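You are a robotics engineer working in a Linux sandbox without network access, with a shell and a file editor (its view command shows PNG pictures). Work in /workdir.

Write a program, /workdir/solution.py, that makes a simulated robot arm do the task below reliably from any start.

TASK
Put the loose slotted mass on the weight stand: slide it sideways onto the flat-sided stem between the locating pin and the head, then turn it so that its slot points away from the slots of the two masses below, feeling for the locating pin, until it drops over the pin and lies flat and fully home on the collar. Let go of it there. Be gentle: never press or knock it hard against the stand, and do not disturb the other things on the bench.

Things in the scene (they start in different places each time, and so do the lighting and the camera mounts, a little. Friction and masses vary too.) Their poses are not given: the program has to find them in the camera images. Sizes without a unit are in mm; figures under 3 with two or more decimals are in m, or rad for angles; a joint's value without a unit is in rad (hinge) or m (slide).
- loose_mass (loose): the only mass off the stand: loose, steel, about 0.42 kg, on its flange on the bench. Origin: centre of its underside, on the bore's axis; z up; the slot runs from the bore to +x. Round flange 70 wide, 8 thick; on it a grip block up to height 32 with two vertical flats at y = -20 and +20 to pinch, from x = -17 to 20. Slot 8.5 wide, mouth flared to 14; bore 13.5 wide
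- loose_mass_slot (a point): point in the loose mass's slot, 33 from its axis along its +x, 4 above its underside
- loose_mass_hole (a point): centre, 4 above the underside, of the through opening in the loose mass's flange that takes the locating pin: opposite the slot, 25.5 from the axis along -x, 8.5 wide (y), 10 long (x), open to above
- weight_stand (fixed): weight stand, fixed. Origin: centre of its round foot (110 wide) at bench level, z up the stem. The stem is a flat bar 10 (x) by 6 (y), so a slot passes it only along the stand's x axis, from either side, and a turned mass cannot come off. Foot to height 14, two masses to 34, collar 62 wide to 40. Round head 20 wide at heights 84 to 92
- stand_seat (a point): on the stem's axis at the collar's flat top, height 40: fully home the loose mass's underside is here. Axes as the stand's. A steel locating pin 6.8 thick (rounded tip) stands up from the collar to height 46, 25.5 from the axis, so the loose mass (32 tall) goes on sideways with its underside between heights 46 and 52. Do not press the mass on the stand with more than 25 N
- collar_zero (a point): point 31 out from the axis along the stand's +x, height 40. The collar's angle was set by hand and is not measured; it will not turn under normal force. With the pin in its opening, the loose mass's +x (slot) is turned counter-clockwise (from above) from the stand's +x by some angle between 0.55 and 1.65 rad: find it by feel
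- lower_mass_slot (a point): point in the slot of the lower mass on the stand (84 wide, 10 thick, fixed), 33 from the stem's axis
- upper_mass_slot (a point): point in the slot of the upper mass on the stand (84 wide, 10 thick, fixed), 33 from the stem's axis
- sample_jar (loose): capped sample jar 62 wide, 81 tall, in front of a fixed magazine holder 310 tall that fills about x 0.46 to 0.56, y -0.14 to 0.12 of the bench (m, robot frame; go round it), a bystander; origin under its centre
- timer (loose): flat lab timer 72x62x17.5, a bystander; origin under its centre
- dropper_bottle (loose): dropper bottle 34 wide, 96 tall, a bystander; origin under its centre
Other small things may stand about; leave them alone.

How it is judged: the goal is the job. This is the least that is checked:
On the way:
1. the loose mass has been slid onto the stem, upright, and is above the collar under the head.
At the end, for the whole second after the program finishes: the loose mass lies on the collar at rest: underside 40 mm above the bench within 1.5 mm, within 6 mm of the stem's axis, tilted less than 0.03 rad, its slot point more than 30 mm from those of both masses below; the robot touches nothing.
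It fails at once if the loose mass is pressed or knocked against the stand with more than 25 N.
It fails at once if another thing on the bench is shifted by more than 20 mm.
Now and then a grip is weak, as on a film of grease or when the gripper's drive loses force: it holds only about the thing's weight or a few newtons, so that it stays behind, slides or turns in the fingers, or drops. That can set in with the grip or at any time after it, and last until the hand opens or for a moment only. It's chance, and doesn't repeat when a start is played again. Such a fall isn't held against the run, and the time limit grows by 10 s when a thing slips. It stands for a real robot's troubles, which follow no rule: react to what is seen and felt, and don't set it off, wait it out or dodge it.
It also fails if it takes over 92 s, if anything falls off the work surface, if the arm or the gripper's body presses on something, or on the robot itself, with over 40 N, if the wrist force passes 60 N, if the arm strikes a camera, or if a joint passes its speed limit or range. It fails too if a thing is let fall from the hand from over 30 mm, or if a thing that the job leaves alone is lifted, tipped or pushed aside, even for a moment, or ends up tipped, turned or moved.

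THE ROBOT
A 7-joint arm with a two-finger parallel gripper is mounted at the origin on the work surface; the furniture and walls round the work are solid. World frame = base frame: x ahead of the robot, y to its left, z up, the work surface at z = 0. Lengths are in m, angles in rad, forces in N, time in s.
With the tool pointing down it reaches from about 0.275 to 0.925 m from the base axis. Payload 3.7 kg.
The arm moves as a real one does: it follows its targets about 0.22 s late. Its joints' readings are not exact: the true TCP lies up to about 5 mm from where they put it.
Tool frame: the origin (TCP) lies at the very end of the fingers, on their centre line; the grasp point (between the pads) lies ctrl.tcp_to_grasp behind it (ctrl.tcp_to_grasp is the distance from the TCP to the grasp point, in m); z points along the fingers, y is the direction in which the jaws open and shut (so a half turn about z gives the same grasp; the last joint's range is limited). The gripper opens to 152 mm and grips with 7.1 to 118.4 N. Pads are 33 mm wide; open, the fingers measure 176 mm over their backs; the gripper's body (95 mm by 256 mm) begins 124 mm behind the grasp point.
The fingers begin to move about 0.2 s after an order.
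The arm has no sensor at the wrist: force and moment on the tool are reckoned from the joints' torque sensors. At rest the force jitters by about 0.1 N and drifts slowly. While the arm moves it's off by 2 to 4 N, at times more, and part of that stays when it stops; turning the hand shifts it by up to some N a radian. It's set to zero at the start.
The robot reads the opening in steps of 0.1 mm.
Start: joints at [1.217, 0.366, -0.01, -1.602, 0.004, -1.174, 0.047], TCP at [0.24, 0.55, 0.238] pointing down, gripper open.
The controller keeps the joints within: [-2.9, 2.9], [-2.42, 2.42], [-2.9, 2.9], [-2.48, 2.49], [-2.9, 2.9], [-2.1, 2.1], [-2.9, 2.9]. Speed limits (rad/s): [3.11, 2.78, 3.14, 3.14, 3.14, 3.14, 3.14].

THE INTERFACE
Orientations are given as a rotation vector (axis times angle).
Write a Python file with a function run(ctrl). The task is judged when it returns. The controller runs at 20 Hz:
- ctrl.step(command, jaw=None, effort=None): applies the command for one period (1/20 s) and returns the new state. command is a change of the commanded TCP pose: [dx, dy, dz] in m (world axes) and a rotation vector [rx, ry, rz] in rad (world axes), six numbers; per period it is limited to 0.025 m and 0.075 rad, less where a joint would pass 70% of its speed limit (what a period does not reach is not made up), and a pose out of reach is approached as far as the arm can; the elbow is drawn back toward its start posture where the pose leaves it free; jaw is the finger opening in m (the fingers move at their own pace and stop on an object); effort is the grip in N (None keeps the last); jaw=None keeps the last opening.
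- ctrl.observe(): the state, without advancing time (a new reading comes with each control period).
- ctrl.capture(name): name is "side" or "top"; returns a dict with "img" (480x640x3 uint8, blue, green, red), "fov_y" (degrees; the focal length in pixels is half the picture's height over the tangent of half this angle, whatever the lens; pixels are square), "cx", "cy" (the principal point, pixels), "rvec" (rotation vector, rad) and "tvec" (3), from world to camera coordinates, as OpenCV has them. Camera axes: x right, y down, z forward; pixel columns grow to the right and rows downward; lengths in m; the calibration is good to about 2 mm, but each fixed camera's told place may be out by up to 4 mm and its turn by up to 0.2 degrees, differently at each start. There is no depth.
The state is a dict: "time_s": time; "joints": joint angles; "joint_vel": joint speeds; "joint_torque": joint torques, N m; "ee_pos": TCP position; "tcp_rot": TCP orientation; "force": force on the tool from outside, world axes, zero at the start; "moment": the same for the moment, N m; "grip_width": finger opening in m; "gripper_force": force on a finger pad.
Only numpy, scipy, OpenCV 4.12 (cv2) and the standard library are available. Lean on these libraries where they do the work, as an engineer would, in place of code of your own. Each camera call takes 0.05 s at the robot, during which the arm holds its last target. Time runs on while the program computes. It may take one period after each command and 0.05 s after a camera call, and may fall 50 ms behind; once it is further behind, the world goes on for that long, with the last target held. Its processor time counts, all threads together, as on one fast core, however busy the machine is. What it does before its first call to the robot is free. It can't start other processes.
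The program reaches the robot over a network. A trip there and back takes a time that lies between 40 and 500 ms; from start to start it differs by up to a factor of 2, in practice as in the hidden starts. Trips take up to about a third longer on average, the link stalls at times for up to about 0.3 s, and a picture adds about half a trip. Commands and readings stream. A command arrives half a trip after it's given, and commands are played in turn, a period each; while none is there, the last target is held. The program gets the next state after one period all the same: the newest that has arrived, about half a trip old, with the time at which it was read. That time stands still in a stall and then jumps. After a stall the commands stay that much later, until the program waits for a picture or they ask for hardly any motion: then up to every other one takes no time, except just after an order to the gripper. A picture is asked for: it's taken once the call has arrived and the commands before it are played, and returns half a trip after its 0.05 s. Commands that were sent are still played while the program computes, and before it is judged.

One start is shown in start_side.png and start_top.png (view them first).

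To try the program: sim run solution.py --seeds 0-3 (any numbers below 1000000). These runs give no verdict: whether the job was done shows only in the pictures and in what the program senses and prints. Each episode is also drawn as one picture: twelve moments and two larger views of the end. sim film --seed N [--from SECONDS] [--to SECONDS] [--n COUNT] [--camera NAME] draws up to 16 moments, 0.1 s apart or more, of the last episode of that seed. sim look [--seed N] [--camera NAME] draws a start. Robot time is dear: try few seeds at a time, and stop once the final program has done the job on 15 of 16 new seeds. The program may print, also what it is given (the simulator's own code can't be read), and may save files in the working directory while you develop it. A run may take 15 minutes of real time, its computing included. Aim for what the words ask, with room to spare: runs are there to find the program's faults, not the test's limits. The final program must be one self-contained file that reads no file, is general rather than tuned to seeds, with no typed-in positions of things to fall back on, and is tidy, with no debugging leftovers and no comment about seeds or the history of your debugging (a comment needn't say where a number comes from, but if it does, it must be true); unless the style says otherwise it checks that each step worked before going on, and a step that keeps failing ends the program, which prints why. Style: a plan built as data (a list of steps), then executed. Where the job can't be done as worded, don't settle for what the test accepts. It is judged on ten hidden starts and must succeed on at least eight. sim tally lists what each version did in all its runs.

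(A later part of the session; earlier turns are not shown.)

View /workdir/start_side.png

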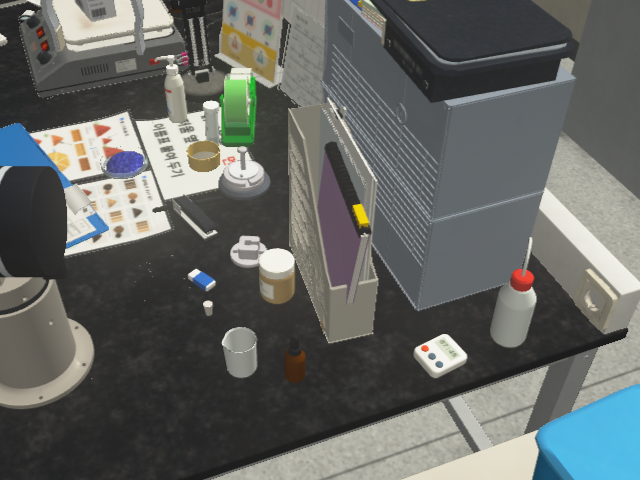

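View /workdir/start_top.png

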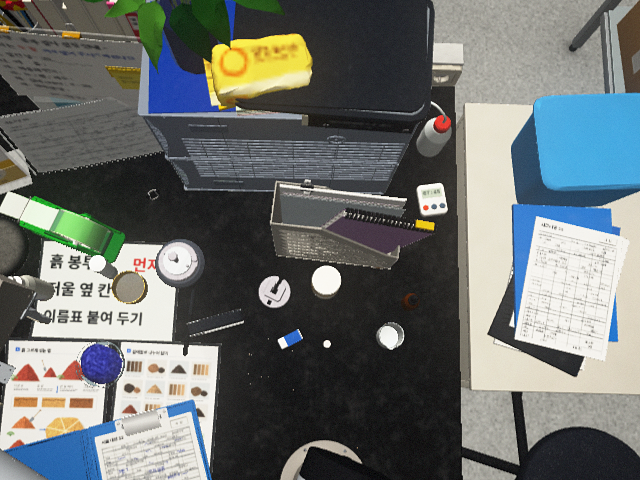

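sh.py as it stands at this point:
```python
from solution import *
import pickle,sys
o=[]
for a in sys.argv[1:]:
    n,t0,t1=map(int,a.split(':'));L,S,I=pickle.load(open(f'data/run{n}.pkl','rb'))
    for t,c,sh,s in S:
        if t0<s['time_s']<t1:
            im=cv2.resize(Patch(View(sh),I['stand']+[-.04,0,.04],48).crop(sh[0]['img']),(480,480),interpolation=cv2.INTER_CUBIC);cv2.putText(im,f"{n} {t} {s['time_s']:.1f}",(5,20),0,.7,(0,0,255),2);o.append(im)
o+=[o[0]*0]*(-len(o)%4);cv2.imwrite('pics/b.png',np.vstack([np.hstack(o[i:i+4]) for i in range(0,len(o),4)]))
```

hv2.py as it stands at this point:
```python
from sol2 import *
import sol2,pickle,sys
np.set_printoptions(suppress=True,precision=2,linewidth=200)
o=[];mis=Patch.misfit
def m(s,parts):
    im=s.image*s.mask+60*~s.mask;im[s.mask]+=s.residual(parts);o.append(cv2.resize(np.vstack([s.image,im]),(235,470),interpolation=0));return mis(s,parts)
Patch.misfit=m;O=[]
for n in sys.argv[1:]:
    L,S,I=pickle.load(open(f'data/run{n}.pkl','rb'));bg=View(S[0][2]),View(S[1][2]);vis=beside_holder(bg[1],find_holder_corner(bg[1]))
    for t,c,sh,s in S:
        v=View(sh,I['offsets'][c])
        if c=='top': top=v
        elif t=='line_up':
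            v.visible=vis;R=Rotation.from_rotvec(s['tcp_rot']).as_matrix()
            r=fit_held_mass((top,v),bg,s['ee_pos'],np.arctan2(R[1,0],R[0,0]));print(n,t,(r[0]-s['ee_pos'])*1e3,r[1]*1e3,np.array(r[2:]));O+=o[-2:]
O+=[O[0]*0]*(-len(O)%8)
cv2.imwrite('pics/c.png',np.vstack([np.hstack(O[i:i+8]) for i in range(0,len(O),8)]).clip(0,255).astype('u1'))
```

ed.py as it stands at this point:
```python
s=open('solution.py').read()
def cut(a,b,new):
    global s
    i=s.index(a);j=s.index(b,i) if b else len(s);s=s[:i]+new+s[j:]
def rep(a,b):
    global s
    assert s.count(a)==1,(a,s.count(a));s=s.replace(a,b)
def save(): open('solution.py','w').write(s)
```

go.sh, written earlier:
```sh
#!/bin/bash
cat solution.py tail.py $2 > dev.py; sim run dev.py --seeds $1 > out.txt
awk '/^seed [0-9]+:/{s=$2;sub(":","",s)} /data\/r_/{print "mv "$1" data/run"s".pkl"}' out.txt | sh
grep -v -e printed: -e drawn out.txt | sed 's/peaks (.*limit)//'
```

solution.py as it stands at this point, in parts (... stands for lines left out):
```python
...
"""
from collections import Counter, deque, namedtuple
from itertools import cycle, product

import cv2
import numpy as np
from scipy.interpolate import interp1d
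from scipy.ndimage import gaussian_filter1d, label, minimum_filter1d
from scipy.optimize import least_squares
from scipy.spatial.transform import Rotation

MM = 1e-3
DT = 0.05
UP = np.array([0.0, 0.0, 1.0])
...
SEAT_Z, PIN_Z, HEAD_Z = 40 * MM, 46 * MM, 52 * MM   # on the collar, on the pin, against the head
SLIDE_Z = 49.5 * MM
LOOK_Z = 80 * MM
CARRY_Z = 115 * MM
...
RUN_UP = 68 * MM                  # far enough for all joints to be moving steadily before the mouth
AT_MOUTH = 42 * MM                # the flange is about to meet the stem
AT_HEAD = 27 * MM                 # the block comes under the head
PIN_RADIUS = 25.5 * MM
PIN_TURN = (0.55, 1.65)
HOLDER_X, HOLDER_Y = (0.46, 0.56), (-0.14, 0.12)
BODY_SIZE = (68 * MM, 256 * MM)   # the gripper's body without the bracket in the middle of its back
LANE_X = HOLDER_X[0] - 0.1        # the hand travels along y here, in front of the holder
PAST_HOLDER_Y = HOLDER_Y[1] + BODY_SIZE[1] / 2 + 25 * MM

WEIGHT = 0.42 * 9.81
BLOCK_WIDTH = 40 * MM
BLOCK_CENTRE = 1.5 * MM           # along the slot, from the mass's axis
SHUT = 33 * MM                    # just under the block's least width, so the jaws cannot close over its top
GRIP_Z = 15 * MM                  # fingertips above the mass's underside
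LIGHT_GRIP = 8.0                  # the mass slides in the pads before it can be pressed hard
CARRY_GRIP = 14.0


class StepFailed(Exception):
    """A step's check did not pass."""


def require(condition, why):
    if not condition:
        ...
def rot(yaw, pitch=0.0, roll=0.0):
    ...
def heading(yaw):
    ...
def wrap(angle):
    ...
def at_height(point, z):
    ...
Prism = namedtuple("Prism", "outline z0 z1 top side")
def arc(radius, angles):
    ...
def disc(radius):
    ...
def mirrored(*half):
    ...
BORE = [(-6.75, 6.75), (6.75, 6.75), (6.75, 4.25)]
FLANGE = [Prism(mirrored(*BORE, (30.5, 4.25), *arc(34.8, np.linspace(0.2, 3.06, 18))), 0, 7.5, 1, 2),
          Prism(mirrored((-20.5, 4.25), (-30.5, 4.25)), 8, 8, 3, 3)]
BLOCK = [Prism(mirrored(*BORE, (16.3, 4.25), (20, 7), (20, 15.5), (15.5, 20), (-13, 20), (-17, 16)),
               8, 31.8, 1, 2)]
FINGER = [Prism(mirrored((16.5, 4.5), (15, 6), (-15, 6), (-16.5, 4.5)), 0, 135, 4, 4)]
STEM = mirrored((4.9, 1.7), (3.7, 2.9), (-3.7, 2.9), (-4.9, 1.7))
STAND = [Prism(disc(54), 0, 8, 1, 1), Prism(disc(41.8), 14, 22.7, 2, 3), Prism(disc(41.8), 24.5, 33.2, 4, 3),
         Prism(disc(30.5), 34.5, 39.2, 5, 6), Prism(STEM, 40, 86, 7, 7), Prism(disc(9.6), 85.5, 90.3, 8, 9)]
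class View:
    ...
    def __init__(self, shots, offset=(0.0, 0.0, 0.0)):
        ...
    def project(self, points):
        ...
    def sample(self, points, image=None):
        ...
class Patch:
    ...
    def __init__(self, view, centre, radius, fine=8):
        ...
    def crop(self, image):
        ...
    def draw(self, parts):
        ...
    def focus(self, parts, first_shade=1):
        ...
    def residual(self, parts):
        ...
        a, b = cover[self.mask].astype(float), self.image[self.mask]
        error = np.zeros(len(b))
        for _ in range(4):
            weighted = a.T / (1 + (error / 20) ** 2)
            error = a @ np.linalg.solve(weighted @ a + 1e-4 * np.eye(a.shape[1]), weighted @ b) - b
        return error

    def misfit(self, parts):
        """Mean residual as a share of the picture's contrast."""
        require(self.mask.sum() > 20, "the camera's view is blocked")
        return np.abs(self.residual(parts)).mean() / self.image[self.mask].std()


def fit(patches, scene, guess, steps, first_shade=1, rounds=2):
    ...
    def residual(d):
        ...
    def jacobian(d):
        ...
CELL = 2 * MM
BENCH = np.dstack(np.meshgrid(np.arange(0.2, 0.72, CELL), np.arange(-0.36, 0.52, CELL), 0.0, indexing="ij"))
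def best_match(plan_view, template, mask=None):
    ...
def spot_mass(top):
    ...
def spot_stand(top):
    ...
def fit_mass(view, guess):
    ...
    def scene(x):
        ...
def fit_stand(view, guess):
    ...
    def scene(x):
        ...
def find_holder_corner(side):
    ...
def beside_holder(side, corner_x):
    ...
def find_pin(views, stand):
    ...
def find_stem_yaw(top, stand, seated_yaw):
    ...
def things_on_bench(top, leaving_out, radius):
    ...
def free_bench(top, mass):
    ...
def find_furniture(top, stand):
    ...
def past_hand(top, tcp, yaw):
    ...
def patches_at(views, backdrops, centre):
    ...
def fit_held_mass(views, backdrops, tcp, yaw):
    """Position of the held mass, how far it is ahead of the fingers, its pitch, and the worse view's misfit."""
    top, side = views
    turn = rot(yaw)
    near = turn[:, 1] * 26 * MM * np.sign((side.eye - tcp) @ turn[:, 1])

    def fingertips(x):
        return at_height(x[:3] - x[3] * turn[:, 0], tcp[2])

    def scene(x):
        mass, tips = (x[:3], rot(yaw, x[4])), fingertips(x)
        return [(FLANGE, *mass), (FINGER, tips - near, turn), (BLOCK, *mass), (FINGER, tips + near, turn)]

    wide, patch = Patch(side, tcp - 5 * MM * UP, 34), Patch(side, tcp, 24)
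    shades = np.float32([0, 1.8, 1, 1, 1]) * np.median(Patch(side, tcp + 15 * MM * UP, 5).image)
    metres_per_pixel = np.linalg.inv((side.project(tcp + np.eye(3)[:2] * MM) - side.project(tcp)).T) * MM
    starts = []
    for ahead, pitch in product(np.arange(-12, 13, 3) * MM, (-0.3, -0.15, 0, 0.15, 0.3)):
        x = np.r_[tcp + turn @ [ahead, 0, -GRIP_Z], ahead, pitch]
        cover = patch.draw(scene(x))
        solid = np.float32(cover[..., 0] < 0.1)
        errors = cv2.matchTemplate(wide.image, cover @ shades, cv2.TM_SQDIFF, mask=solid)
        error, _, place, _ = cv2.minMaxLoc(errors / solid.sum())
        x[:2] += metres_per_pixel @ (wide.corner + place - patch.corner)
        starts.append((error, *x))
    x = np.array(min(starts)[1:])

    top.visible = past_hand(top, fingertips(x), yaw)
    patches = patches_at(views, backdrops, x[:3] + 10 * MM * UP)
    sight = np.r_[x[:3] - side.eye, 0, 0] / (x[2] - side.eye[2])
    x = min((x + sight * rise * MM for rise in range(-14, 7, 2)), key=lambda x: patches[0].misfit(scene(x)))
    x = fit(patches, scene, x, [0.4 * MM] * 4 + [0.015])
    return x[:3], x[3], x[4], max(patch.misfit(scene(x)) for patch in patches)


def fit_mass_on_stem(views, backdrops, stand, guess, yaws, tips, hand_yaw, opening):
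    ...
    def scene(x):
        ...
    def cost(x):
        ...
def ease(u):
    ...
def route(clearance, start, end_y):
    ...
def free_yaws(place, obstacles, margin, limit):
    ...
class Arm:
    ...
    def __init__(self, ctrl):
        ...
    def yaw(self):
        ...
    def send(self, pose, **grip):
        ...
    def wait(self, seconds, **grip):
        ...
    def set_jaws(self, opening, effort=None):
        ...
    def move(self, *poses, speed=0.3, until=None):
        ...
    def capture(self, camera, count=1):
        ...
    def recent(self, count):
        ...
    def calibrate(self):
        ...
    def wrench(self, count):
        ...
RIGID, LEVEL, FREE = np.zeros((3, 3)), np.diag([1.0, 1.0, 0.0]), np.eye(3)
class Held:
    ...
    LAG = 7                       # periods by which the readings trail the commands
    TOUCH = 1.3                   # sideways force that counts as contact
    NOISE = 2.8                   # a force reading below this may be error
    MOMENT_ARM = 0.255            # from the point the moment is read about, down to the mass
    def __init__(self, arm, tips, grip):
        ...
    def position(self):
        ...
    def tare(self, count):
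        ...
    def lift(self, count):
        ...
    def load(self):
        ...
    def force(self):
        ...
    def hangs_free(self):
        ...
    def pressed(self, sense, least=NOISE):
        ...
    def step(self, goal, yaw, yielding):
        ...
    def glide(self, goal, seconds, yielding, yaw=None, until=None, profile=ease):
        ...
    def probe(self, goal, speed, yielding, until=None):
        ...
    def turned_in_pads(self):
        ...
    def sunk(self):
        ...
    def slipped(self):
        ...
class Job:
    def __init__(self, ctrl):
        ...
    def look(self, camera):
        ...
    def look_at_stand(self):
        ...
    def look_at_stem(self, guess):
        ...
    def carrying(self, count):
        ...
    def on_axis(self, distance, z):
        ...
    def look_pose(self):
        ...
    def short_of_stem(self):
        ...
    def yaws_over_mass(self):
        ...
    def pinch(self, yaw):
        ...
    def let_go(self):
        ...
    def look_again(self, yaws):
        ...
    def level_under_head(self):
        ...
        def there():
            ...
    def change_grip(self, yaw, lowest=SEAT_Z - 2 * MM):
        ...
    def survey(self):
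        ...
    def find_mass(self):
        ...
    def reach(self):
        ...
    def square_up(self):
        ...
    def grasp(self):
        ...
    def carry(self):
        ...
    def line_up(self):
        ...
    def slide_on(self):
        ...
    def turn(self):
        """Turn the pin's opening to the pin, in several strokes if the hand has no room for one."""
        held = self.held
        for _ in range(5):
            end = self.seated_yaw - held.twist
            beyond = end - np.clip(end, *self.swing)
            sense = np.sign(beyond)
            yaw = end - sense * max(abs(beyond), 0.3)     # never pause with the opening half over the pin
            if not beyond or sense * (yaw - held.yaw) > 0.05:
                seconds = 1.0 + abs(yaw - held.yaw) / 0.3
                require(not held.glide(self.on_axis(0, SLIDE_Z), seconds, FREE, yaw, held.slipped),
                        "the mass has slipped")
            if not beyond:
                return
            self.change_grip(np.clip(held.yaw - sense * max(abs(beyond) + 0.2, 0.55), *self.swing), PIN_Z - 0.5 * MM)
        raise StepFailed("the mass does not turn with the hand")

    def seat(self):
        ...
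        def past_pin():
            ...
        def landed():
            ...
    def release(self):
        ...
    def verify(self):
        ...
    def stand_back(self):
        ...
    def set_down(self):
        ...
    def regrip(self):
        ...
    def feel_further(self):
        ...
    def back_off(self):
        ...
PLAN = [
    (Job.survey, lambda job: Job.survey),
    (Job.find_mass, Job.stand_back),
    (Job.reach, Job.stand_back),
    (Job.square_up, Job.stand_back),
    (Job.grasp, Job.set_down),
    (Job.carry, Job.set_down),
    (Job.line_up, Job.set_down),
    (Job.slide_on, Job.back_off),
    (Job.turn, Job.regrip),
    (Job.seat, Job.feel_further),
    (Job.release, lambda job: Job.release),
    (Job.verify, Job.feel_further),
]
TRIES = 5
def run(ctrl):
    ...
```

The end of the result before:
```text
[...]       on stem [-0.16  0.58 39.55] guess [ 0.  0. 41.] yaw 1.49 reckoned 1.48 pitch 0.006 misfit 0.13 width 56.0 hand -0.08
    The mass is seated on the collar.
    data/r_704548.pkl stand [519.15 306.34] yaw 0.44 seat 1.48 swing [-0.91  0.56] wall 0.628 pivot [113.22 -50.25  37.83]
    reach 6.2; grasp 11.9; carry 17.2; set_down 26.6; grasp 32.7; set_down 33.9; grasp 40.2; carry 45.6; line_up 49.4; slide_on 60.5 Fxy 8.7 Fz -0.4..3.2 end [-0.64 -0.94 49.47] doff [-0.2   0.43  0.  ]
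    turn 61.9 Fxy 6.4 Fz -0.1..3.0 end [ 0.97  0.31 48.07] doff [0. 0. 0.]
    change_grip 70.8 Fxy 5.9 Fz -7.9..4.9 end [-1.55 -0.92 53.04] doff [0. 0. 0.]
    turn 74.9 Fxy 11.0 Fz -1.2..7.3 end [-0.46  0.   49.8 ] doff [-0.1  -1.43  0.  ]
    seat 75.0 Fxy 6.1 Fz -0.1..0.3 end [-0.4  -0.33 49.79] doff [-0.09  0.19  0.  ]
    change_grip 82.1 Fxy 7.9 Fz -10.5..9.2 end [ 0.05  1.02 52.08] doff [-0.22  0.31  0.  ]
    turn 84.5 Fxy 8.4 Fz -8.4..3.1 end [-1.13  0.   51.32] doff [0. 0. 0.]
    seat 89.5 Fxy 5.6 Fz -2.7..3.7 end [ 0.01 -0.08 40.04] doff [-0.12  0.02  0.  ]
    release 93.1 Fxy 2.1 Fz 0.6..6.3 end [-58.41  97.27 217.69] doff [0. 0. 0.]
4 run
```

```bash
cd /workdir && cp solution.py v8.py && python3 sh.py 307:16:19 307:44:48 307:70:73 301:17:20; cat > lv.py <<'E'
from solution import *
import pickle,sys
np.set_printoptions(suppress=True,precision=2,linewidth=200)
ys=np.arange(-.6,.71,.1); print(ys)
for n in (307,301,306,300,303,201,206,101,3,13):
    L,S,I=pickle.load(open(f'data/run{n}.pkl','rb'));top=View(S[0][2],I['offsets']['top']);x,y,_=I['stand']
    tcp=np.array([x-.076,max(y,PAST_HOLDER_Y),.095]);o=[]
    for yw in ys:
        top.visible=past_hand(top,tcp,yw);p=Patch(top,tcp-.005*UP,23);p.focus([(FLANGE+BLOCK,tcp-.015*UP-.004*heading(yw),rot(yw))]);o.append(p.mask.sum())
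    print(n,I['stand'][:2],round(I['yaw'],2),np.array(o))
E
python3 lv.py
```

View /workdir/pics/b.png

```text
[-0.6 -0.5 -0.4 -0.3 -0.2 -0.1 -0.   0.1  0.2  0.3  0.4  0.5  0.6  0.7]
307 [0.52 0.31] 0.44 [ 39  97 145 188 235 271 305 310 327 314 307 279 259 219]
301 [0.49 0.27] 0.5 [ 71 110 150 172 206 231 241 249 259 249 254 217 201 154]
306 [0.45 0.27] 0.36 [  0  24  71 118 136 166 201 220 239 239 240 237 221 192]
300 [0.52 0.29] -0.11 [115 151 199 244 267 288 303 311 301 294 286 244 210 168]
303 [0.47 0.28] -0.09 [ 39  77 113 144 185 204 225 238 246 242 243 221 205 170]
201 [0.56 0.3 ] 0.14 [170 227 266 292 327 350 345 343 326 299 267 227 181 153]
206 [0.55 0.28] -0.04 [135 182 204 254 284 296 299 318 301 270 254 212 180 140]
101 [0.55 0.28] 0.16 [145 195 235 265 283 305 308 318 302 277 237 213 171 134]
3 [0.46 0.26] 0.23 [  0  23  72  94 128 156 184 198 220 220 217 207 191 180]
13 [0.55 0.32] -0.16 [ 68 139 197 239 300 350 362 396 396 403 369 336 290 258]
```

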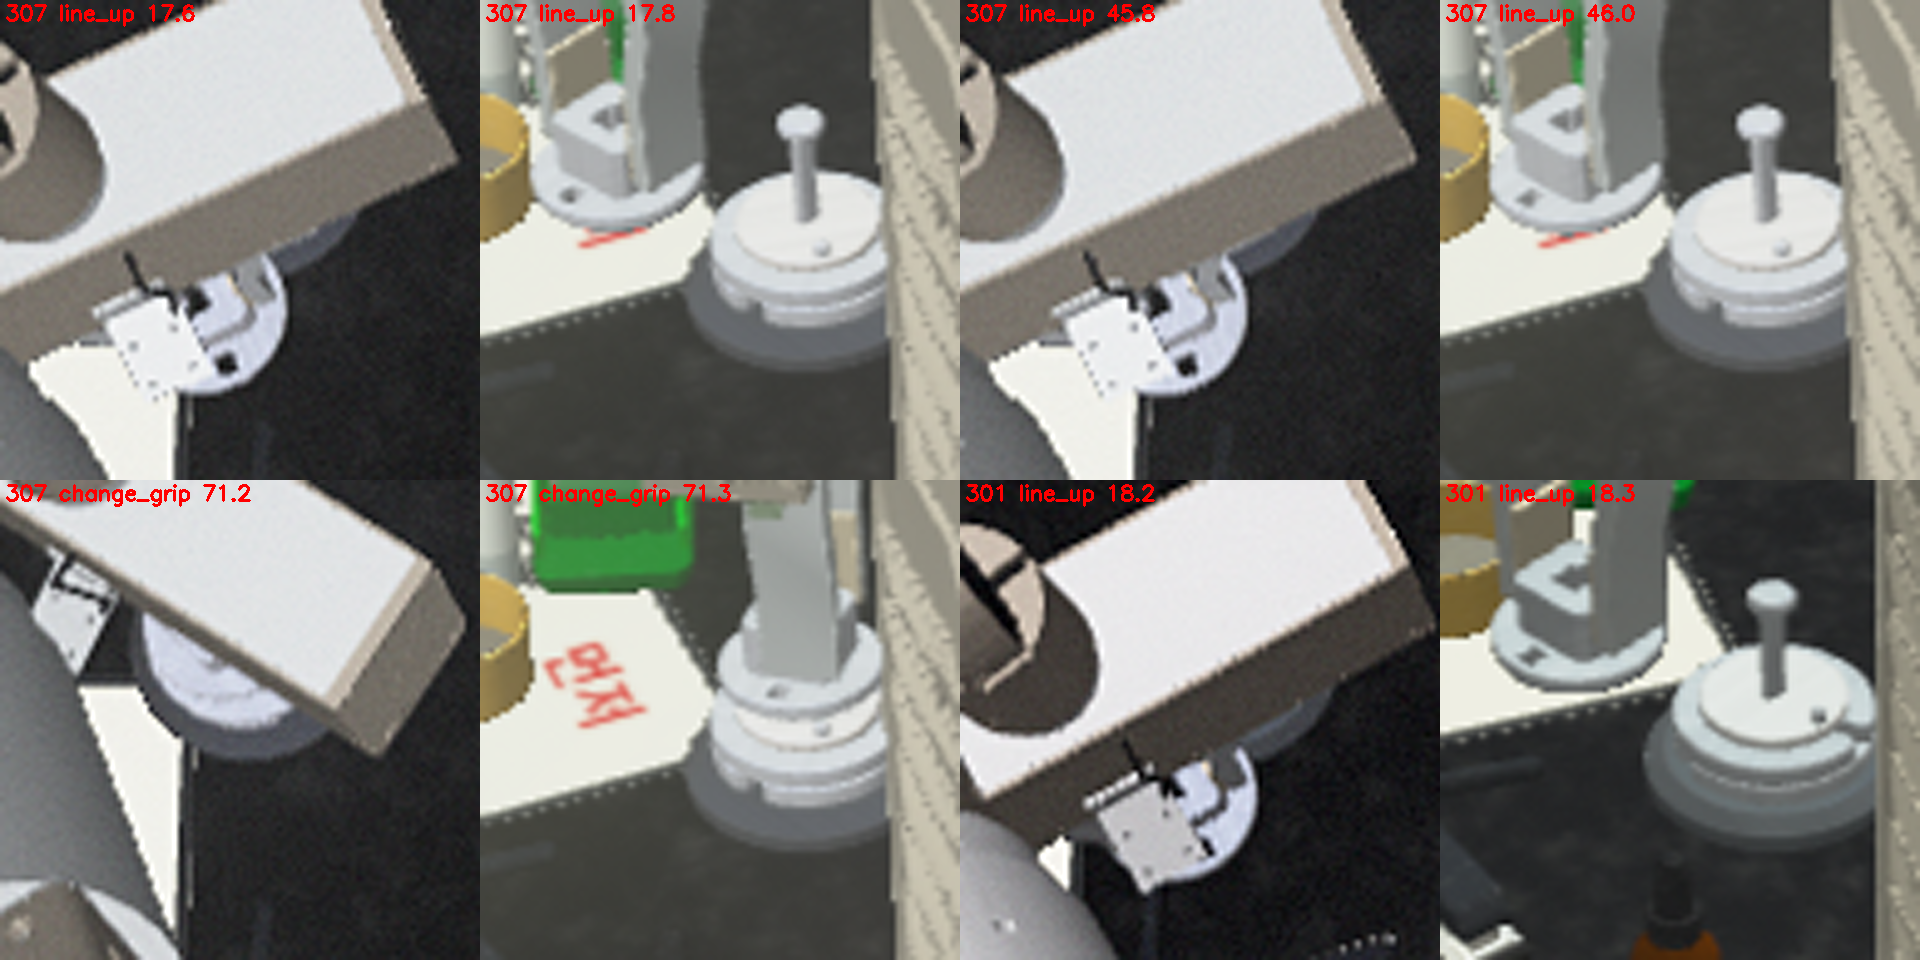

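```bash
cd /workdir && cat hv.py; cat > hv2.py <<'E'
import solution,glob,re,pickle,sys,time
from solution import *
np.set_printoptions(suppress=True,precision=1,linewidth=200)
_f=solution.fit;G=[]
def f(p,s,g,*a,**k): G.append(g); return _f(p,s,g,*a,**k)
solution.fit=f
for n in sys.argv[1:] or sorted(int(re.findall(r'\d+',g)[0]) for g in glob.glob('data/run*.pkl')):
    try:L,S,I=pickle.load(open(f'data/run{n}.pkl','rb'));I['offsets']
    except Exception: continue
    bg=View(S[0][2]),View(S[1][2]);vis=beside_holder(bg[1],find_holder_corner(bg[1]))
    for t,c,sh,s in S:
        if t!='line_up':continue
        v=View(sh,I['offsets'][c])
        if c=='top': top=v;b=s['ee_pos'];continue
        top.eye+=s['ee_pos']-b;v.visible=vis;R=Rotation.from_rotvec(s['tcp_rot']).as_matrix();y=np.arctan2(R[1,0],R[0,0]);t0=time.time()
        try: r=fit_held_mass((top,v),bg,s['ee_pos'],y); print(n,'yaw %.2f start'%y,(G[-1][:3]-s['ee_pos'])*1e3,'%.0f %.2f'%(G[-1][3]*1e3,G[-1][4]),'fit',(r[0]-s['ee_pos'])*1e3,'%.1f %.3f mis %.2f'%(r[1]*1e3,r[2],r[3]),'%.2fs'%(time.time()-t0))
        except StepFailed as e: print(n,'FAIL',e)
E
python3 hv2.py | tee hv_old.txt
```

```text
from solution import *
import solution,pickle,sys
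np.set_printoptions(suppress=True,precision=2,linewidth=200)
o=[];mis=Patch.misfit
def m(s,parts):
    im=s.image*s.mask+60*~s.mask;im[s.mask]+=s.residual(parts);o.append(cv2.resize(np.vstack([s.image,im,128+2*(im-s.image)*s.mask]),(235,705),interpolation=0));return mis(s,parts)
Patch.misfit=m;O=[]
for n in sys.argv[1:]:
    L,S,I=pickle.load(open(f'data/run{n}.pkl','rb'));bg=View(S[0][2]),View(S[1][2]);vis=beside_holder(bg[1],find_holder_corner(bg[1]))
    for t,c,sh,s in S:
        v=View(sh,I['offsets'][c])
        if c=='top': top=v
        elif t=='line_up':
            v.visible=vis;R=Rotation.from_rotvec(s['tcp_rot']).as_matrix()
            r=fit_held_mass((top,v),bg,s['ee_pos'],np.arctan2(R[1,0],R[0,0]));print(n,t,(r[0]-s['ee_pos'])*1e3,r[1]*1e3,np.array(r[2:]));O+=o[-2:]
O+=[O[0]*0]*(-len(O)%8)
cv2.imwrite('pics/b.png',np.vstack([np.hstack(O[i:i+8]) for i in range(0,len(O),8)]).clip(0,255).astype('u1'))
0 yaw -0.21 start [ -1.8   6.5 -15. ] -6 0.00 fit [ -1.9   5.7 -14.6] -6.0 0.007 mis 0.12 0.34s
1 yaw 0.42 start [ -1.7   1.9 -15. ] -3 0.00 fit [ -3.5   1.3 -15.8] -5.9 0.031 mis 0.20 0.43s
2 yaw -0.26 start [ -1.    9.9 -15. ] -6 0.00 fit [ -1.4  10.1 -15.3] -6.9 -0.006 mis 0.11 0.35s
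3 yaw 0.23 start [ -2.2  -2.8 -15. ] -6 0.00 fit [ -3.   -1.5 -15.8] -6.8 0.010 mis 0.12 0.37s
4 yaw -0.16 start [ -1.8   3.6 -15. ] -3 0.00 fit [ -1.8   3.1 -15.3] -2.5 0.013 mis 0.12 0.44s
5 yaw -0.03 start [ -0.8   6.6 -15. ] -3 0.00 fit [ -0.9   6.3 -14. ] -3.5 0.004 mis 0.16 0.31s
6 yaw -0.13 start [ -1.7   6.8 -13. ] -6 0.00 fit [ -1.1   8.  -15.3] -6.0 0.000 mis 0.12 0.32s
7 yaw -0.19 start [ -4.5   5.1 -13. ] -6 0.00 fit [ -4.2   6.6 -14.8] -4.5 0.002 mis 0.18 0.32s
8 yaw 0.30 start [ -0.    1.4 -15. ] -3 0.00 fit [ -0.6   1.  -14.7] -4.1 0.000 mis 0.15 0.27s
9 yaw 0.25 start [  0.    3.4 -15. ] -6 0.00 fit [ -0.7   3.7 -16. ] -4.4 0.018 mis 0.14 0.50s
9 yaw 0.26 start [  0.    3.4 -15. ] -6 0.00 fit [ -1.    4.1 -15.8] -5.0 0.014 mis 0.15 0.34s
10 yaw -0.09 start [  2.7   8.2 -19. ] 0 0.00 fit [  2.8   7.8 -19.8] -0.2 -0.009 mis 0.13 0.36s
11 yaw -0.31 start [ -2.8   7.9 -15. ] -3 0.00 fit [ -2.6   8.4 -14.3] -3.1 -0.003 mis 0.16 0.29s
12 yaw -0.14 start [ -4.    7.4 -15. ] -6 0.00 fit [ -4.1   8.8 -16.3] -5.6 0.001 mis 0.18 0.36s
13 yaw -0.16 start [ -1.8   6.7 -15. ] -6 0.00 fit [ -1.6   6.1 -14.3] -6.8 0.000 mis 0.17 0.35s
14 yaw 0.33 start [ -3.6   2.7 -15. ] -3 0.00 fit [ -4.7   2.6 -15.2] -4.9 0.006 mis 0.18 0.31s
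15 yaw -0.37 start [ -2.3   5.1 -13. ] -6 0.00 fit [ -1.3   7.8 -16.8] -4.8 0.004 mis 0.22 0.33s
100 yaw -0.30 start [ -1.1   0.1 -15. ] -3 0.00 fit [ -1.4   0.3 -15.6] -1.9 0.008 mis 0.12 0.35s
101 yaw 0.16 start [ -2.7   0.1 -13. ] -3 0.00 fit [ -3.2   1.8 -15. ] -4.5 0.015 mis 0.14 0.40s
101 yaw 0.16 start [ -2.7   0.1 -13. ] -3 0.00 fit [ -3.1   1.2 -13.6] -4.6 0.011 mis 0.15 0.26s
102 yaw -0.10 start [ -2.   -0.3 -13. ] -6 0.00 fit [ -1.8   0.9 -14.9] -5.7 0.012 mis 0.13 0.31s
103 yaw 0.32 start [  1.9  12.5 -17. ] 0 0.00 fit [  1.8  12.3 -17.1] 0.9 0.011 mis 0.13 0.42s
200 yaw -0.19 start [ -2.2   6.3 -17. ] -6 0.00 fit [ -2.    5.2 -17. ] -4.4 0.004 mis 0.13 0.28s
201 yaw 0.14 start [ -2.3   8.7 -15. ] -6 0.00 fit [ -2.    8.4 -15.8] -6.6 0.015 mis 0.13 0.30s
201 yaw 0.14 start [ -0.5   7.8 -15. ] -6 0.00 fit [ -1.4   8.9 -15.6] -6.7 0.013 mis 0.13 0.33s
202 yaw 0.30 start [ -2.    5.3 -21. ] -6 0.00 fit [ -1.8   5.7 -21.2] -6.6 -0.019 mis 0.17 0.33s
203 yaw -0.13 start [ -3.5   7.5 -13. ] -6 0.00 fit [ -1.7   7.1 -13.9] -4.0 0.006 mis 0.14 0.35s
203 yaw -0.13 start [ -1.2   4.6 -11. ] -3 0.00 fit [ -1.8   6.5 -12.6] -4.4 -0.007 mis 0.13 0.33s
204 yaw -0.18 start [ -0.8   4.8 -19. ] -6 0.00 fit [ -0.6   5.3 -19.8] -5.3 -0.023 mis 0.16 0.30s
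205 yaw -0.21 start [ -2.4   7.5 -15. ] -3 0.00 fit [ -1.3   6.6 -13.8] -3.4 -0.010 mis 0.15 0.31s
206 yaw -0.04 start [ -6.8   6.6 -15. ] -9 0.30 fit [ -1.1   5.3 -15.2] -4.3 0.012 mis 0.20 0.36s
207 yaw 0.14 start [ -5.3   2.4 -15. ] 0 0.00 fit [ -6.    2.4 -15. ] -3.3 0.030 mis 0.22 0.32s
300 yaw -0.11 start [ -2.6   3.5 -13. ] -6 0.00 fit [ -1.2   4.1 -14.5] -4.7 0.006 mis 0.12 0.33s
301 yaw 0.50 start [ -1.7   1.7 -15. ] -3 0.00 fit [ -3.    1.4 -14.3] -5.0 0.006 mis 0.14 0.32s
302 yaw 0.17 start [ -0.1   1.9 -15. ] -3 0.00 fit [ -0.7   1.2 -14.5] -6.0 0.005 mis 0.11 0.39s
303 yaw -0.09 start [ -3.2   2.9 -15. ] -6 0.00 fit [ -3.5   3.9 -15.3] -7.0 0.015 mis 0.14 0.28s
303 yaw -0.09 start [ -2.9   3.5 -13. ] -6 0.00 fit [ -2.9   4.2 -14.9] -6.6 0.016 mis 0.13 0.33s
304 yaw 0.16 start [  0.9   5.1 -15. ] -3 0.00 fit [  0.    4.7 -14.3] -2.1 0.011 mis 0.14 0.32s
305 yaw 0.11 start [ -2.8   2.4 -13. ] -6 0.00 fit [ -3.6   1.7 -12. ] -5.9 0.013 mis 0.17 0.37s
305 yaw 0.11 start [ -1.7   3.5 -13. ] -3 0.00 fit [ -2.    3.  -12.8] -5.1 0.008 mis 0.14 0.31s
306 yaw 0.36 start [ -1.8   1.9 -15. ] -3 0.00 fit [ -1.1   1.7 -14.3] -2.8 0.006 mis 0.13 0.30s
307 FAIL the camera's view is blocked
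307 yaw 0.44 start [-10.4  -0.4 -17. ] 12 0.30 fit [ -3.8   4.1 -16.2] -1.2 0.013 mis 0.33 0.75s
```

```bash
cd /workdir && python3 - <<'E'
from ed import *
rep('''    shades = np.float32([0, 1.8, 1, 1, 1]) * np.median(Patch(side, tcp + 15 * MM * UP, 5).image)
''','')
cut('''        cover = patch.draw(scene(x))
        solid =''','''        x[:2] += metres_per_pixel''','''        error, place = wide.locate(patch.draw(scene(x)))
''')
rep('''    def misfit(self, parts):''','''    def locate(self, cover):
        """Where in the patch a smaller drawing, freely shaded, leaves the least share of the contrast unexplained."""
        solid = cover[..., 0] < 0.1
        windows = np.lib.stride_tricks.sliding_window_view(self.image, solid.shape)[:, :, solid]
        windows -= windows.mean(-1, keepdims=True)
        explained = np.square(windows @ orth(cover[solid][:, 1:])).sum(-1) / (np.square(windows).sum(-1) + 1)
        error, _, place, _ = cv2.minMaxLoc(1 - explained)
        return error, place

    def misfit(self, parts):''')
rep("from scipy.ndimage","from scipy.linalg import orth\nfrom scipy.ndimage")
save()
E
OMP_NUM_THREADS=1 OPENBLAS_NUM_THREADS=1 python3 hv2.py
```

```text
0 yaw -0.21 start [ -1.8   6.5 -15. ] -6 0.00 fit [ -1.9   5.7 -14.6] -6.0 0.007 mis 0.12 0.33s
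1 yaw 0.42 start [ -1.7   1.9 -15. ] -3 0.00 fit [ -3.5   1.3 -15.8] -5.9 0.031 mis 0.20 0.42s
2 yaw -0.26 start [ -1.    9.9 -15. ] -6 0.00 fit [ -1.4  10.1 -15.3] -6.9 -0.006 mis 0.11 0.33s
3 yaw 0.23 start [ -2.2  -2.8 -15. ] -6 0.00 fit [ -3.   -1.5 -15.8] -6.8 0.010 mis 0.12 0.36s
4 yaw -0.16 start [ -1.8   3.6 -15. ] -3 0.00 fit [ -1.8   3.1 -15.3] -2.5 0.013 mis 0.12 0.44s
5 yaw -0.03 start [ -0.8   6.6 -15. ] -3 0.00 fit [ -0.9   6.3 -14. ] -3.5 0.004 mis 0.16 0.32s
6 yaw -0.13 start [ -1.7   6.8 -13. ] -6 0.00 fit [ -1.1   8.  -15.3] -6.0 0.000 mis 0.12 0.33s
7 yaw -0.19 start [ -4.5   5.1 -13. ] -6 0.00 fit [ -4.2   6.6 -14.8] -4.5 0.002 mis 0.18 0.33s
8 yaw 0.30 start [ -0.    1.4 -15. ] -3 0.00 fit [ -0.6   1.  -14.7] -4.1 0.000 mis 0.15 0.28s
9 yaw 0.25 start [  0.    3.4 -15. ] -6 0.00 fit [ -0.7   3.7 -16. ] -4.4 0.018 mis 0.14 0.51s
9 yaw 0.26 start [ -1.8   4.1 -15. ] -6 0.00 fit [ -1.1   4.  -15.6] -5.1 0.017 mis 0.15 0.29s
10 yaw -0.09 start [  2.7   8.2 -19. ] 0 0.00 fit [  2.8   7.8 -19.8] -0.2 -0.009 mis 0.13 0.35s
11 yaw -0.31 start [ -2.8   7.9 -15. ] -3 0.00 fit [ -2.6   8.4 -14.3] -3.1 -0.003 mis 0.16 0.27s
12 yaw -0.14 start [ -4.    7.4 -15. ] -6 0.00 fit [ -4.1   8.8 -16.3] -5.6 0.001 mis 0.18 0.37s
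13 yaw -0.16 start [ -1.8   6.7 -15. ] -6 0.00 fit [ -1.6   6.1 -14.3] -6.8 0.000 mis 0.17 0.37s
14 yaw 0.33 start [ -3.6   2.7 -15. ] -3 0.00 fit [ -4.7   2.6 -15.2] -4.9 0.006 mis 0.18 0.33s
15 yaw -0.37 start [ -2.3   5.1 -13. ] -6 0.00 fit [ -1.3   7.8 -16.8] -4.8 0.004 mis 0.22 0.34s
100 yaw -0.30 start [ -1.1   0.1 -15. ] -3 0.00 fit [ -1.4   0.3 -15.6] -1.9 0.008 mis 0.12 0.37s
101 yaw 0.16 start [ -2.7   0.1 -13. ] -3 0.00 fit [ -3.2   1.8 -15. ] -4.5 0.015 mis 0.14 0.43s
101 yaw 0.16 start [ -2.7   0.1 -13. ] -3 0.00 fit [ -3.1   1.2 -13.6] -4.6 0.011 mis 0.15 0.27s
102 yaw -0.10 start [ -2.   -0.3 -13. ] -6 0.00 fit [ -1.8   0.9 -14.9] -5.7 0.012 mis 0.13 0.32s
103 yaw 0.32 start [  1.9  12.5 -17. ] 0 0.00 fit [  1.8  12.3 -17.1] 0.9 0.011 mis 0.13 0.43s
200 yaw -0.19 start [ -2.2   6.3 -17. ] -6 0.00 fit [ -2.    5.2 -17. ] -4.4 0.004 mis 0.13 0.29s
201 yaw 0.14 start [ -2.3   8.7 -15. ] -6 0.00 fit [ -2.    8.4 -15.8] -6.6 0.015 mis 0.13 0.31s
201 yaw 0.14 start [ -0.5   7.8 -15. ] -6 0.00 fit [ -1.4   8.9 -15.6] -6.7 0.013 mis 0.13 0.33s
202 yaw 0.30 start [ -2.    5.3 -21. ] -6 0.00 fit [ -1.8   5.7 -21.2] -6.6 -0.019 mis 0.17 0.35s
203 yaw -0.13 start [ -3.5   7.5 -13. ] -6 0.00 fit [ -1.7   7.1 -13.9] -4.0 0.006 mis 0.14 0.36s
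203 yaw -0.13 start [ -1.2   4.6 -11. ] -3 0.00 fit [ -1.8   6.5 -12.6] -4.4 -0.007 mis 0.13 0.34s
204 yaw -0.18 start [ -0.8   4.8 -19. ] -6 0.00 fit [ -0.6   5.3 -19.8] -5.3 -0.023 mis 0.16 0.30s
205 yaw -0.21 start [ -3.3   7.9 -13. ] -6 0.00 fit [ -1.3   6.6 -13.7] -3.4 -0.008 mis 0.15 0.45s
206 yaw -0.04 start [ -2.    5.7 -15. ] -6 0.00 fit [ -1.    5.4 -15.3] -4.3 0.011 mis 0.20 0.34s
207 yaw 0.14 start [ -5.3   2.4 -15. ] 0 0.00 fit [ -6.    2.4 -15. ] -3.3 0.030 mis 0.22 0.33s
300 yaw -0.11 start [ -2.6   3.5 -13. ] -6 0.00 fit [ -1.2   4.1 -14.5] -4.7 0.006 mis 0.12 0.34s
301 yaw 0.50 start [ -4.    0.8 -13. ] -6 0.00 fit [ -3.1   1.4 -14.3] -5.2 0.008 mis 0.14 0.31s
302 yaw 0.17 start [ -0.1   1.9 -15. ] -3 0.00 fit [ -0.7   1.2 -14.5] -6.0 0.005 mis 0.11 0.40s
303 yaw -0.09 start [ -3.2   2.9 -15. ] -6 0.00 fit [ -3.5   3.9 -15.3] -7.0 0.015 mis 0.14 0.29s
303 yaw -0.09 start [ -2.9   3.5 -13. ] -6 0.00 fit [ -2.9   4.2 -14.9] -6.6 0.016 mis 0.13 0.35s
304 yaw 0.16 start [  0.9   5.1 -15. ] -3 0.00 fit [  0.    4.7 -14.3] -2.1 0.011 mis 0.14 0.33s
305 yaw 0.11 start [ -2.8   2.4 -13. ] -6 0.00 fit [ -3.6   1.7 -12. ] -5.9 0.013 mis 0.17 0.38s
305 yaw 0.11 start [ -1.7   3.5 -13. ] -3 0.00 fit [ -2.    3.  -12.8] -5.1 0.008 mis 0.14 0.33s
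306 yaw 0.36 start [ -1.8   1.9 -15. ] -3 0.00 fit [ -1.1   1.7 -14.3] -2.8 0.006 mis 0.13 0.31s
307 yaw 0.44 start [ -1.6   2.4 -13. ] -12 0.00 fit [ -3.3   3.6 -14.4] -7.4 0.008 mis 0.25 0.56s
307 yaw 0.44 start [ -3.9   2.7 -15. ] -12 0.00 fit [ -4.    3.3 -15.5] -7.8 0.004 mis 0.24 0.45s
```

```bash
cd /workdir && python3 - <<'E'
from ed import *
rep('''CARRY_GRIP = 14.0
''','''CARRY_GRIP = 14.0
STEADY_TWISTS = (-0.8, 0.0, 0.6, 0.8, 1.0, np.pi / 2, 2.3)    # the block's yaws in the pads at which it does not roll
''')
rep('''            self.change_grip(np.clip(held.yaw - sense * max(abs(beyond) + 0.2, 0.55), *self.swing), PIN_Z - 0.5 * MM)
''','''            gains = sense * (np.array(STEADY_TWISTS) - held.twist)
            gain = min(gains[gains > abs(beyond) + 0.1], default=np.pi / 2)
            self.change_grip(np.clip(held.yaw - sense * gain, *self.swing), PIN_Z - 0.5 * MM)
''')
save()
E
awk 'length>120{print FILENAME": "FNR}' solution.py; ./go.sh 206; ./go.sh 307
```

```text
seed 206: ran (71.87 s, 3.7 s of it while the program computed)
  : {'wrist_N': 21.6, 'joint_speed': 0.24}
      held: mass-tcp [ -1.05   5.36 -15.39] ahead -4.2 pitch 0.014 misfit 0.20
      on stem [-1.07 -0.1  51.52] guess [-0.    0.42 52.33] yaw 0.37 reckoned 0.35 pitch -0.028 misfit 0.17 width 47.9 hand -0.56
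      on stem [ 0.25 -1.68 53.3 ] guess [-0.73 -0.6  52.32] yaw 1.18 reckoned 1.20 pitch 0.029 misfit 0.15 width 36.9 hand -0.37
      on stem [ 0.41  2.31 39.61] guess [ 0.  0. 41.] yaw 1.52 reckoned 1.50 pitch -0.011 misfit 0.15 width 56.0 hand -0.05
    The mass is seated on the collar.
    data/r_362520.pkl stand [545.15 282.53] yaw -0.04 seat 1.50 swing [-0.56  0.35] wall 0.628 pivot [154.   -24.1  141.13]
    reach 5.1; square_up 11.7; grasp 18.4; carry 21.2; line_up 24.5; slide_on 34.6 Fxy 0.7 Fz -0.8..0.5 end [-0.63  0.03 49.5 ] doff [0. 0. 0.]
    turn 36.9 Fxy 6.6 Fz -0.4..4.0 end [ 0.2   0.04 49.69] doff [0. 0. 0.]
    change_grip 45.1 Fxy 6.4 Fz -8.6..5.0 end [-0.    0.42 52.33] doff [-0.29 -0.08  0.  ]
    turn 49.8 Fxy 3.3 Fz -2.1..0.4 end [ 0.08 -0.01 49.61] doff [ 0.07 -0.01  0.  ]
    change_grip 57.3 Fxy 5.4 Fz -8.2..7.4 end [-0.73 -0.6  52.32] doff [ 0.97 -0.62  0.  ]
    turn 60.6 Fxy 8.7 Fz -4.5..3.8 end [-0.24 -0.09 49.57] doff [-0.5 -0.3  0. ]
    seat 66.1 Fxy 6.0 Fz -0.8..8.1 end [ 0.73  0.44 40.06] doff [-0.31  0.    0.  ]
    release 69.6 Fxy 4.1 Fz 1.7..16.3 end [-60.47  98.7  222.36] doff [0. 0. 0.]
1 run
seed 307: ran (63.85 s, 3.6 s of it while the program computed)
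  : {'wrist_N': 23.6, 'joint_speed': 0.38}
      held: mass-tcp [ -3.23   3.64 -14.41] ahead -7.6 pitch 0.006 misfit 0.25
      on stem [-1.1  -0.85 51.27] guess [ 0.27  0.6  52.18] yaw 0.68 reckoned 0.56 pitch -0.010 misfit 0.34 width 36.9 hand -0.91
    turn failed at 43.6 s: the mass has slipped
      on stem [-0.68 -0.66 52.53] guess [ 1.02  1.04 52.12] yaw 0.77 reckoned 0.78 pitch -0.052 misfit 0.31 width 37.0 hand -0.81
      on stem [-0.25  0.93 39.42] guess [ 0.  0. 41.] yaw 1.47 reckoned 1.48 pitch 0.008 misfit 0.13 width 56.0 hand -0.11
    The mass is seated on the collar.
    data/r_704548.pkl stand [519.15 306.34] yaw 0.44 seat 1.48 swing [-0.91  0.56] wall 0.628 pivot [112.84 -51.9   36.53]
    reach 6.2; grasp 11.9; carry 17.2; line_up 21.0; slide_on 31.3 Fxy 8.6 Fz -0.1..2.1 end [-0.9  -0.75 49.51] doff [0. 0. 0.]
    turn 32.7 Fxy 9.5 Fz -0.0..4.8 end [ 0.86  0.53 48.56] doff [0. 0. 0.]
    change_grip 41.8 Fxy 9.9 Fz -7.4..6.4 end [ 0.27  0.6  52.18] doff [0. 0. 0.]
    turn 43.6 Fxy 2.6 Fz 3.6..6.1 end [-0.37 -0.18 48.52] doff [0.44 0.11 0.  ]
    change_grip 49.6 Fxy 11.3 Fz -8.6..10.8 end [ 1.02  1.04 52.12] doff [0. 0. 0.]
    turn 53.8 Fxy 5.8 Fz -1.6..3.7 end [-0.08 -0.11 49.77] doff [1.5  0.24 0.  ]
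    seat 57.8 Fxy 4.4 Fz -1.1..6.2 end [ 0.37  0.23 41.97] doff [-0.57  0.81  0.  ]
    release 61.5 Fxy 5.1 Fz 0.7..8.8 end [-59.36  98.41 218.53] doff [0. 0. 0.]
1 run
```

```bash
cd /workdir && python3 - <<'E'
import pickle
from solution import *
np.set_printoptions(suppress=True,precision=1,linewidth=200)
L,S,J=pickle.load(open('data/run307.pkl','rb'))
for l in L[::3]:
    t=l['s']['time_s']
    if 37.5<t<44.5: print('%.2f'%t,l['tag'],'w %.1f'%(l['s']['grip_width']*1e3),'%.1f'%l['s']['gripper_force'],(l['goal']-J['stand'])*1e3,(l['pos']-J['stand'])*1e3,'tcpz %.1f'%(l['s']['ee_pos'][2]*1e3),l['f'])
for n in (307,206,300,302,303,101):
    L,S,I=pickle.load(open(f'data/run{n}.pkl','rb'));bg=View(S[0][2]),View(S[1][2]);v=[View(S[i][2],I['offsets'][S[i][1]]) for i in (2,3)];v[1].visible=beside_holder(bg[1],find_holder_corner(bg[1]))
    r=fit_mass_on_stem(v,bg,I['stand'],I['stand']+[0,0,.041],[I['seat']],I['stand']+[-.06,.1,.24],1,.056);print(n,'empty stand',(r[0]-I['stand'])*1e3,'pitch %.2f misfit %.2f'%r[2:])
E
```

```text
37.52 change_grip w 66.0 0.0 [ 0.  0. 43.] [ 4.1  1.9 42.9] tcpz 59.9 [-0.3  0.7  3.8]
37.68 change_grip w 66.0 0.0 [ 0.  0. 43.] [ 3.7  1.7 42.9] tcpz 59.9 [0.3 0.3 5.1]
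37.83 change_grip w 66.0 0.0 [ 0.  0. 43.] [ 2.1  2.7 42.6] tcpz 59.6 [0.6 0.1 5.7]
37.98 change_grip w 66.0 0.0 [ 0.  0. 43.] [ 1.7  4.3 41.1] tcpz 58.1 [0.8 0.3 5.9]
38.13 change_grip w 66.0 0.0 [ 0.  0. 43.] [ 1.2  2.6 41.1] tcpz 58.1 [-0.1  0.7  4. ]
38.28 change_grip w 66.0 0.0 [ 0.  0. 43.] [ 0.5  0.8 42.4] tcpz 59.4 [-0.2  0.8  4. ]
38.43 change_grip w 66.0 0.0 [ 0.  0. 43.] [-0.2 -0.  43. ] tcpz 60.0 [0.3 0.6 4.8]
38.58 change_grip w 65.7 0.0 [ 0.  0. 43.] [-0.5 -0.3 43. ] tcpz 60.0 [0.5 0.4 5. ]
38.73 change_grip w 40.2 1.4 [ 0.  0. 43.] [ 0.6  0.6 43.1] tcpz 60.1 [1.4 2.  5.4]
38.88 change_grip w 38.5 7.8 [ 0.  0. 43.] [ 0.7  0.7 43.1] tcpz 60.1 [1.2 1.9 4.7]
39.03 change_grip w 38.5 7.8 [ 0.   0.  43.9] [ 0.4  0.1 43.1] tcpz 60.1 [1.4 2.3 5.6]
39.18 change_grip w 38.5 7.8 [ 0.   0.  44.8] [ 0.2 -0.2 43.1] tcpz 60.1 [1.3 2.4 5. ]
39.33 change_grip w 38.5 7.8 [ 0.   0.  45.7] [ 0.2 -0.4 43.3] tcpz 60.3 [-0.6  1.4  0.6]
39.48 change_grip w 38.5 7.8 [ 0.   0.  46.6] [ 0.8  0.  43.9] tcpz 60.9 [-0.2  0.8  0.3]
39.63 change_grip w 38.5 7.8 [ 0.   0.  47.5] [ 1.7  0.8 45. ] tcpz 62.0 [-0.1  0.2  0.1]
39.78 change_grip w 38.5 7.8 [ 0.   0.  48.4] [ 1.9  1.1 46.3] tcpz 63.3 [ 0.2 -0.1 -0.1]
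39.93 change_grip w 38.4 7.8 [ 0.   0.  49.3] [ 1.7  1.  47.4] tcpz 64.4 [ 0.5 -0.1 -0.3]
40.08 change_grip w 38.3 7.8 [ 0.   0.  50.2] [ 0.8  0.6 48.1] tcpz 65.1 [ 0.7  0.  -0.3]
40.23 change_grip w 38.3 7.8 [ 0.   0.  51.1] [ 0.5  0.4 49.1] tcpz 66.1 [ 0.5 -0.2 -0.3]
40.38 change_grip w 38.3 7.8 [ 0.  0. 52.] [ 0.4  0.3 50.1] tcpz 67.1 [ 0.4 -0.1 -0.2]
40.52 change_grip w 37.9 7.9 [ 0.   0.  52.9] [ 0.2  0.3 50.9] tcpz 67.9 [ 0.6  0.3 -0.2]
40.68 change_grip w 36.9 8.0 [ 0.   0.  53.8] [-0.4  0.5 51.5] tcpz 68.5 [ 0.6  1.3 -5.6]
40.83 change_grip w 36.9 8.0 [ 0.   0.  53.5] [-0.5  0.1 52.4] tcpz 69.4 [ 0.2  2.1 -7.4]
40.98 change_grip w 36.9 8.0 [ 0.   0.  53.5] [-0.4 -0.3 53.5] tcpz 70.5 [ 0.   1.8 -6.3]
41.13 change_grip w 36.9 8.0 [ 0.   0.  53.5] [-0.3 -0.5 53.6] tcpz 70.6 [-1.   1.5 -6.3]
41.28 change_grip w 36.9 8.0 [ 0.   0.  53.5] [-0.1 -0.6 53.6] tcpz 70.6 [-1.9  0.6 -5.5]
41.43 change_grip w 36.9 8.0 [ 0.   0.  51.5] [ 0.5  1.5 52. ] tcpz 70.6 [-1.9 -0.3 -6. ]
41.58 change_grip w 36.9 8.0 [ 0.   0.  50.2] [ 0.5  1.5 52.1] tcpz 70.7 [-0.2 -0.  -7.4]
41.73 change_grip w 36.9 8.0 [ 0.   0.  49.6] [ 0.3  1.3 52.4] tcpz 71.0 [ 2.5  3.3 -6.2]
42.91 turn w 36.8 8.0 [-1.6 -0.8 49.5] [-1.1 -0.5 50.4] tcpz 69.0 [2.1 1.6 3.6]
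43.05 turn w 36.8 8.0 [-1.6 -0.8 49.5] [-1.1 -0.5 50. ] tcpz 69.0 [2.2 1.  5.1]
43.21 turn w 36.9 8.0 [-1.6 -0.8 49.5] [-1.5 -0.2 49.5] tcpz 68.9 [2.1 0.3 5.5]
43.36 turn w 36.9 8.0 [-1.5 -0.8 49.5] [-1.4 -0.1 49. ] tcpz 68.7 [-0.1  0.2  5.3]
43.51 turn w 36.9 8.0 [-1.5 -0.8 49.5] [-0.9 -0.2 48.7] tcpz 68.4 [-0.5  0.3  4.9]
43.64 turn w 36.9 8.0 [-1.4 -0.7 49.5] [-0.4 -0.2 48.5] tcpz 68.2 [0.5 0.4 6.1]
43.80 change_grip w 36.8 8.0 [-1.4 -0.7 49.5] [-0.7 -0.4 49.5] tcpz 69.2 [0.4 0.4 5.4]
43.96 change_grip w 36.8 7.9 [-1.4 -0.7 49.5] [-0.8 -0.5 50.5] tcpz 70.2 [ 0.5  0.7 -0.1]
44.10 change_grip w 50.7 0.0 [-1.4 -0.7 49.5] [-0.9 -0.5 51. ] tcpz 70.7 [0.3 0.6 4.9]
44.26 change_grip w 65.4 0.0 [-1.4 -0.7 49.5] [-0.8 -0.4 51.2] tcpz 70.9 [0.6 0.4 5.5]
44.41 change_grip w 66.0 0.0 [-1.4 -0.7 43. ] [ 0.9  0.5 53.9] tcpz 70.9 [0.4 0.4 5.1]
307 empty stand [ -8.5 -12.   24.3] pitch 0.77 misfit 0.21
206 empty stand [ 5.4  5.6 10.9] pitch 1.11 misfit 0.03
300 empty stand [ 6.5 -1.1 15.2] pitch 0.84 misfit 0.27
302 empty stand [8.5 4.2 1.1] pitch 0.85 misfit 0.29
303 empty stand [-1.  -3.2 18.7] pitch 0.81 misfit 0.29
101 empty stand [8.  8.3 9.1] pitch 0.89 misfit 0.01
```

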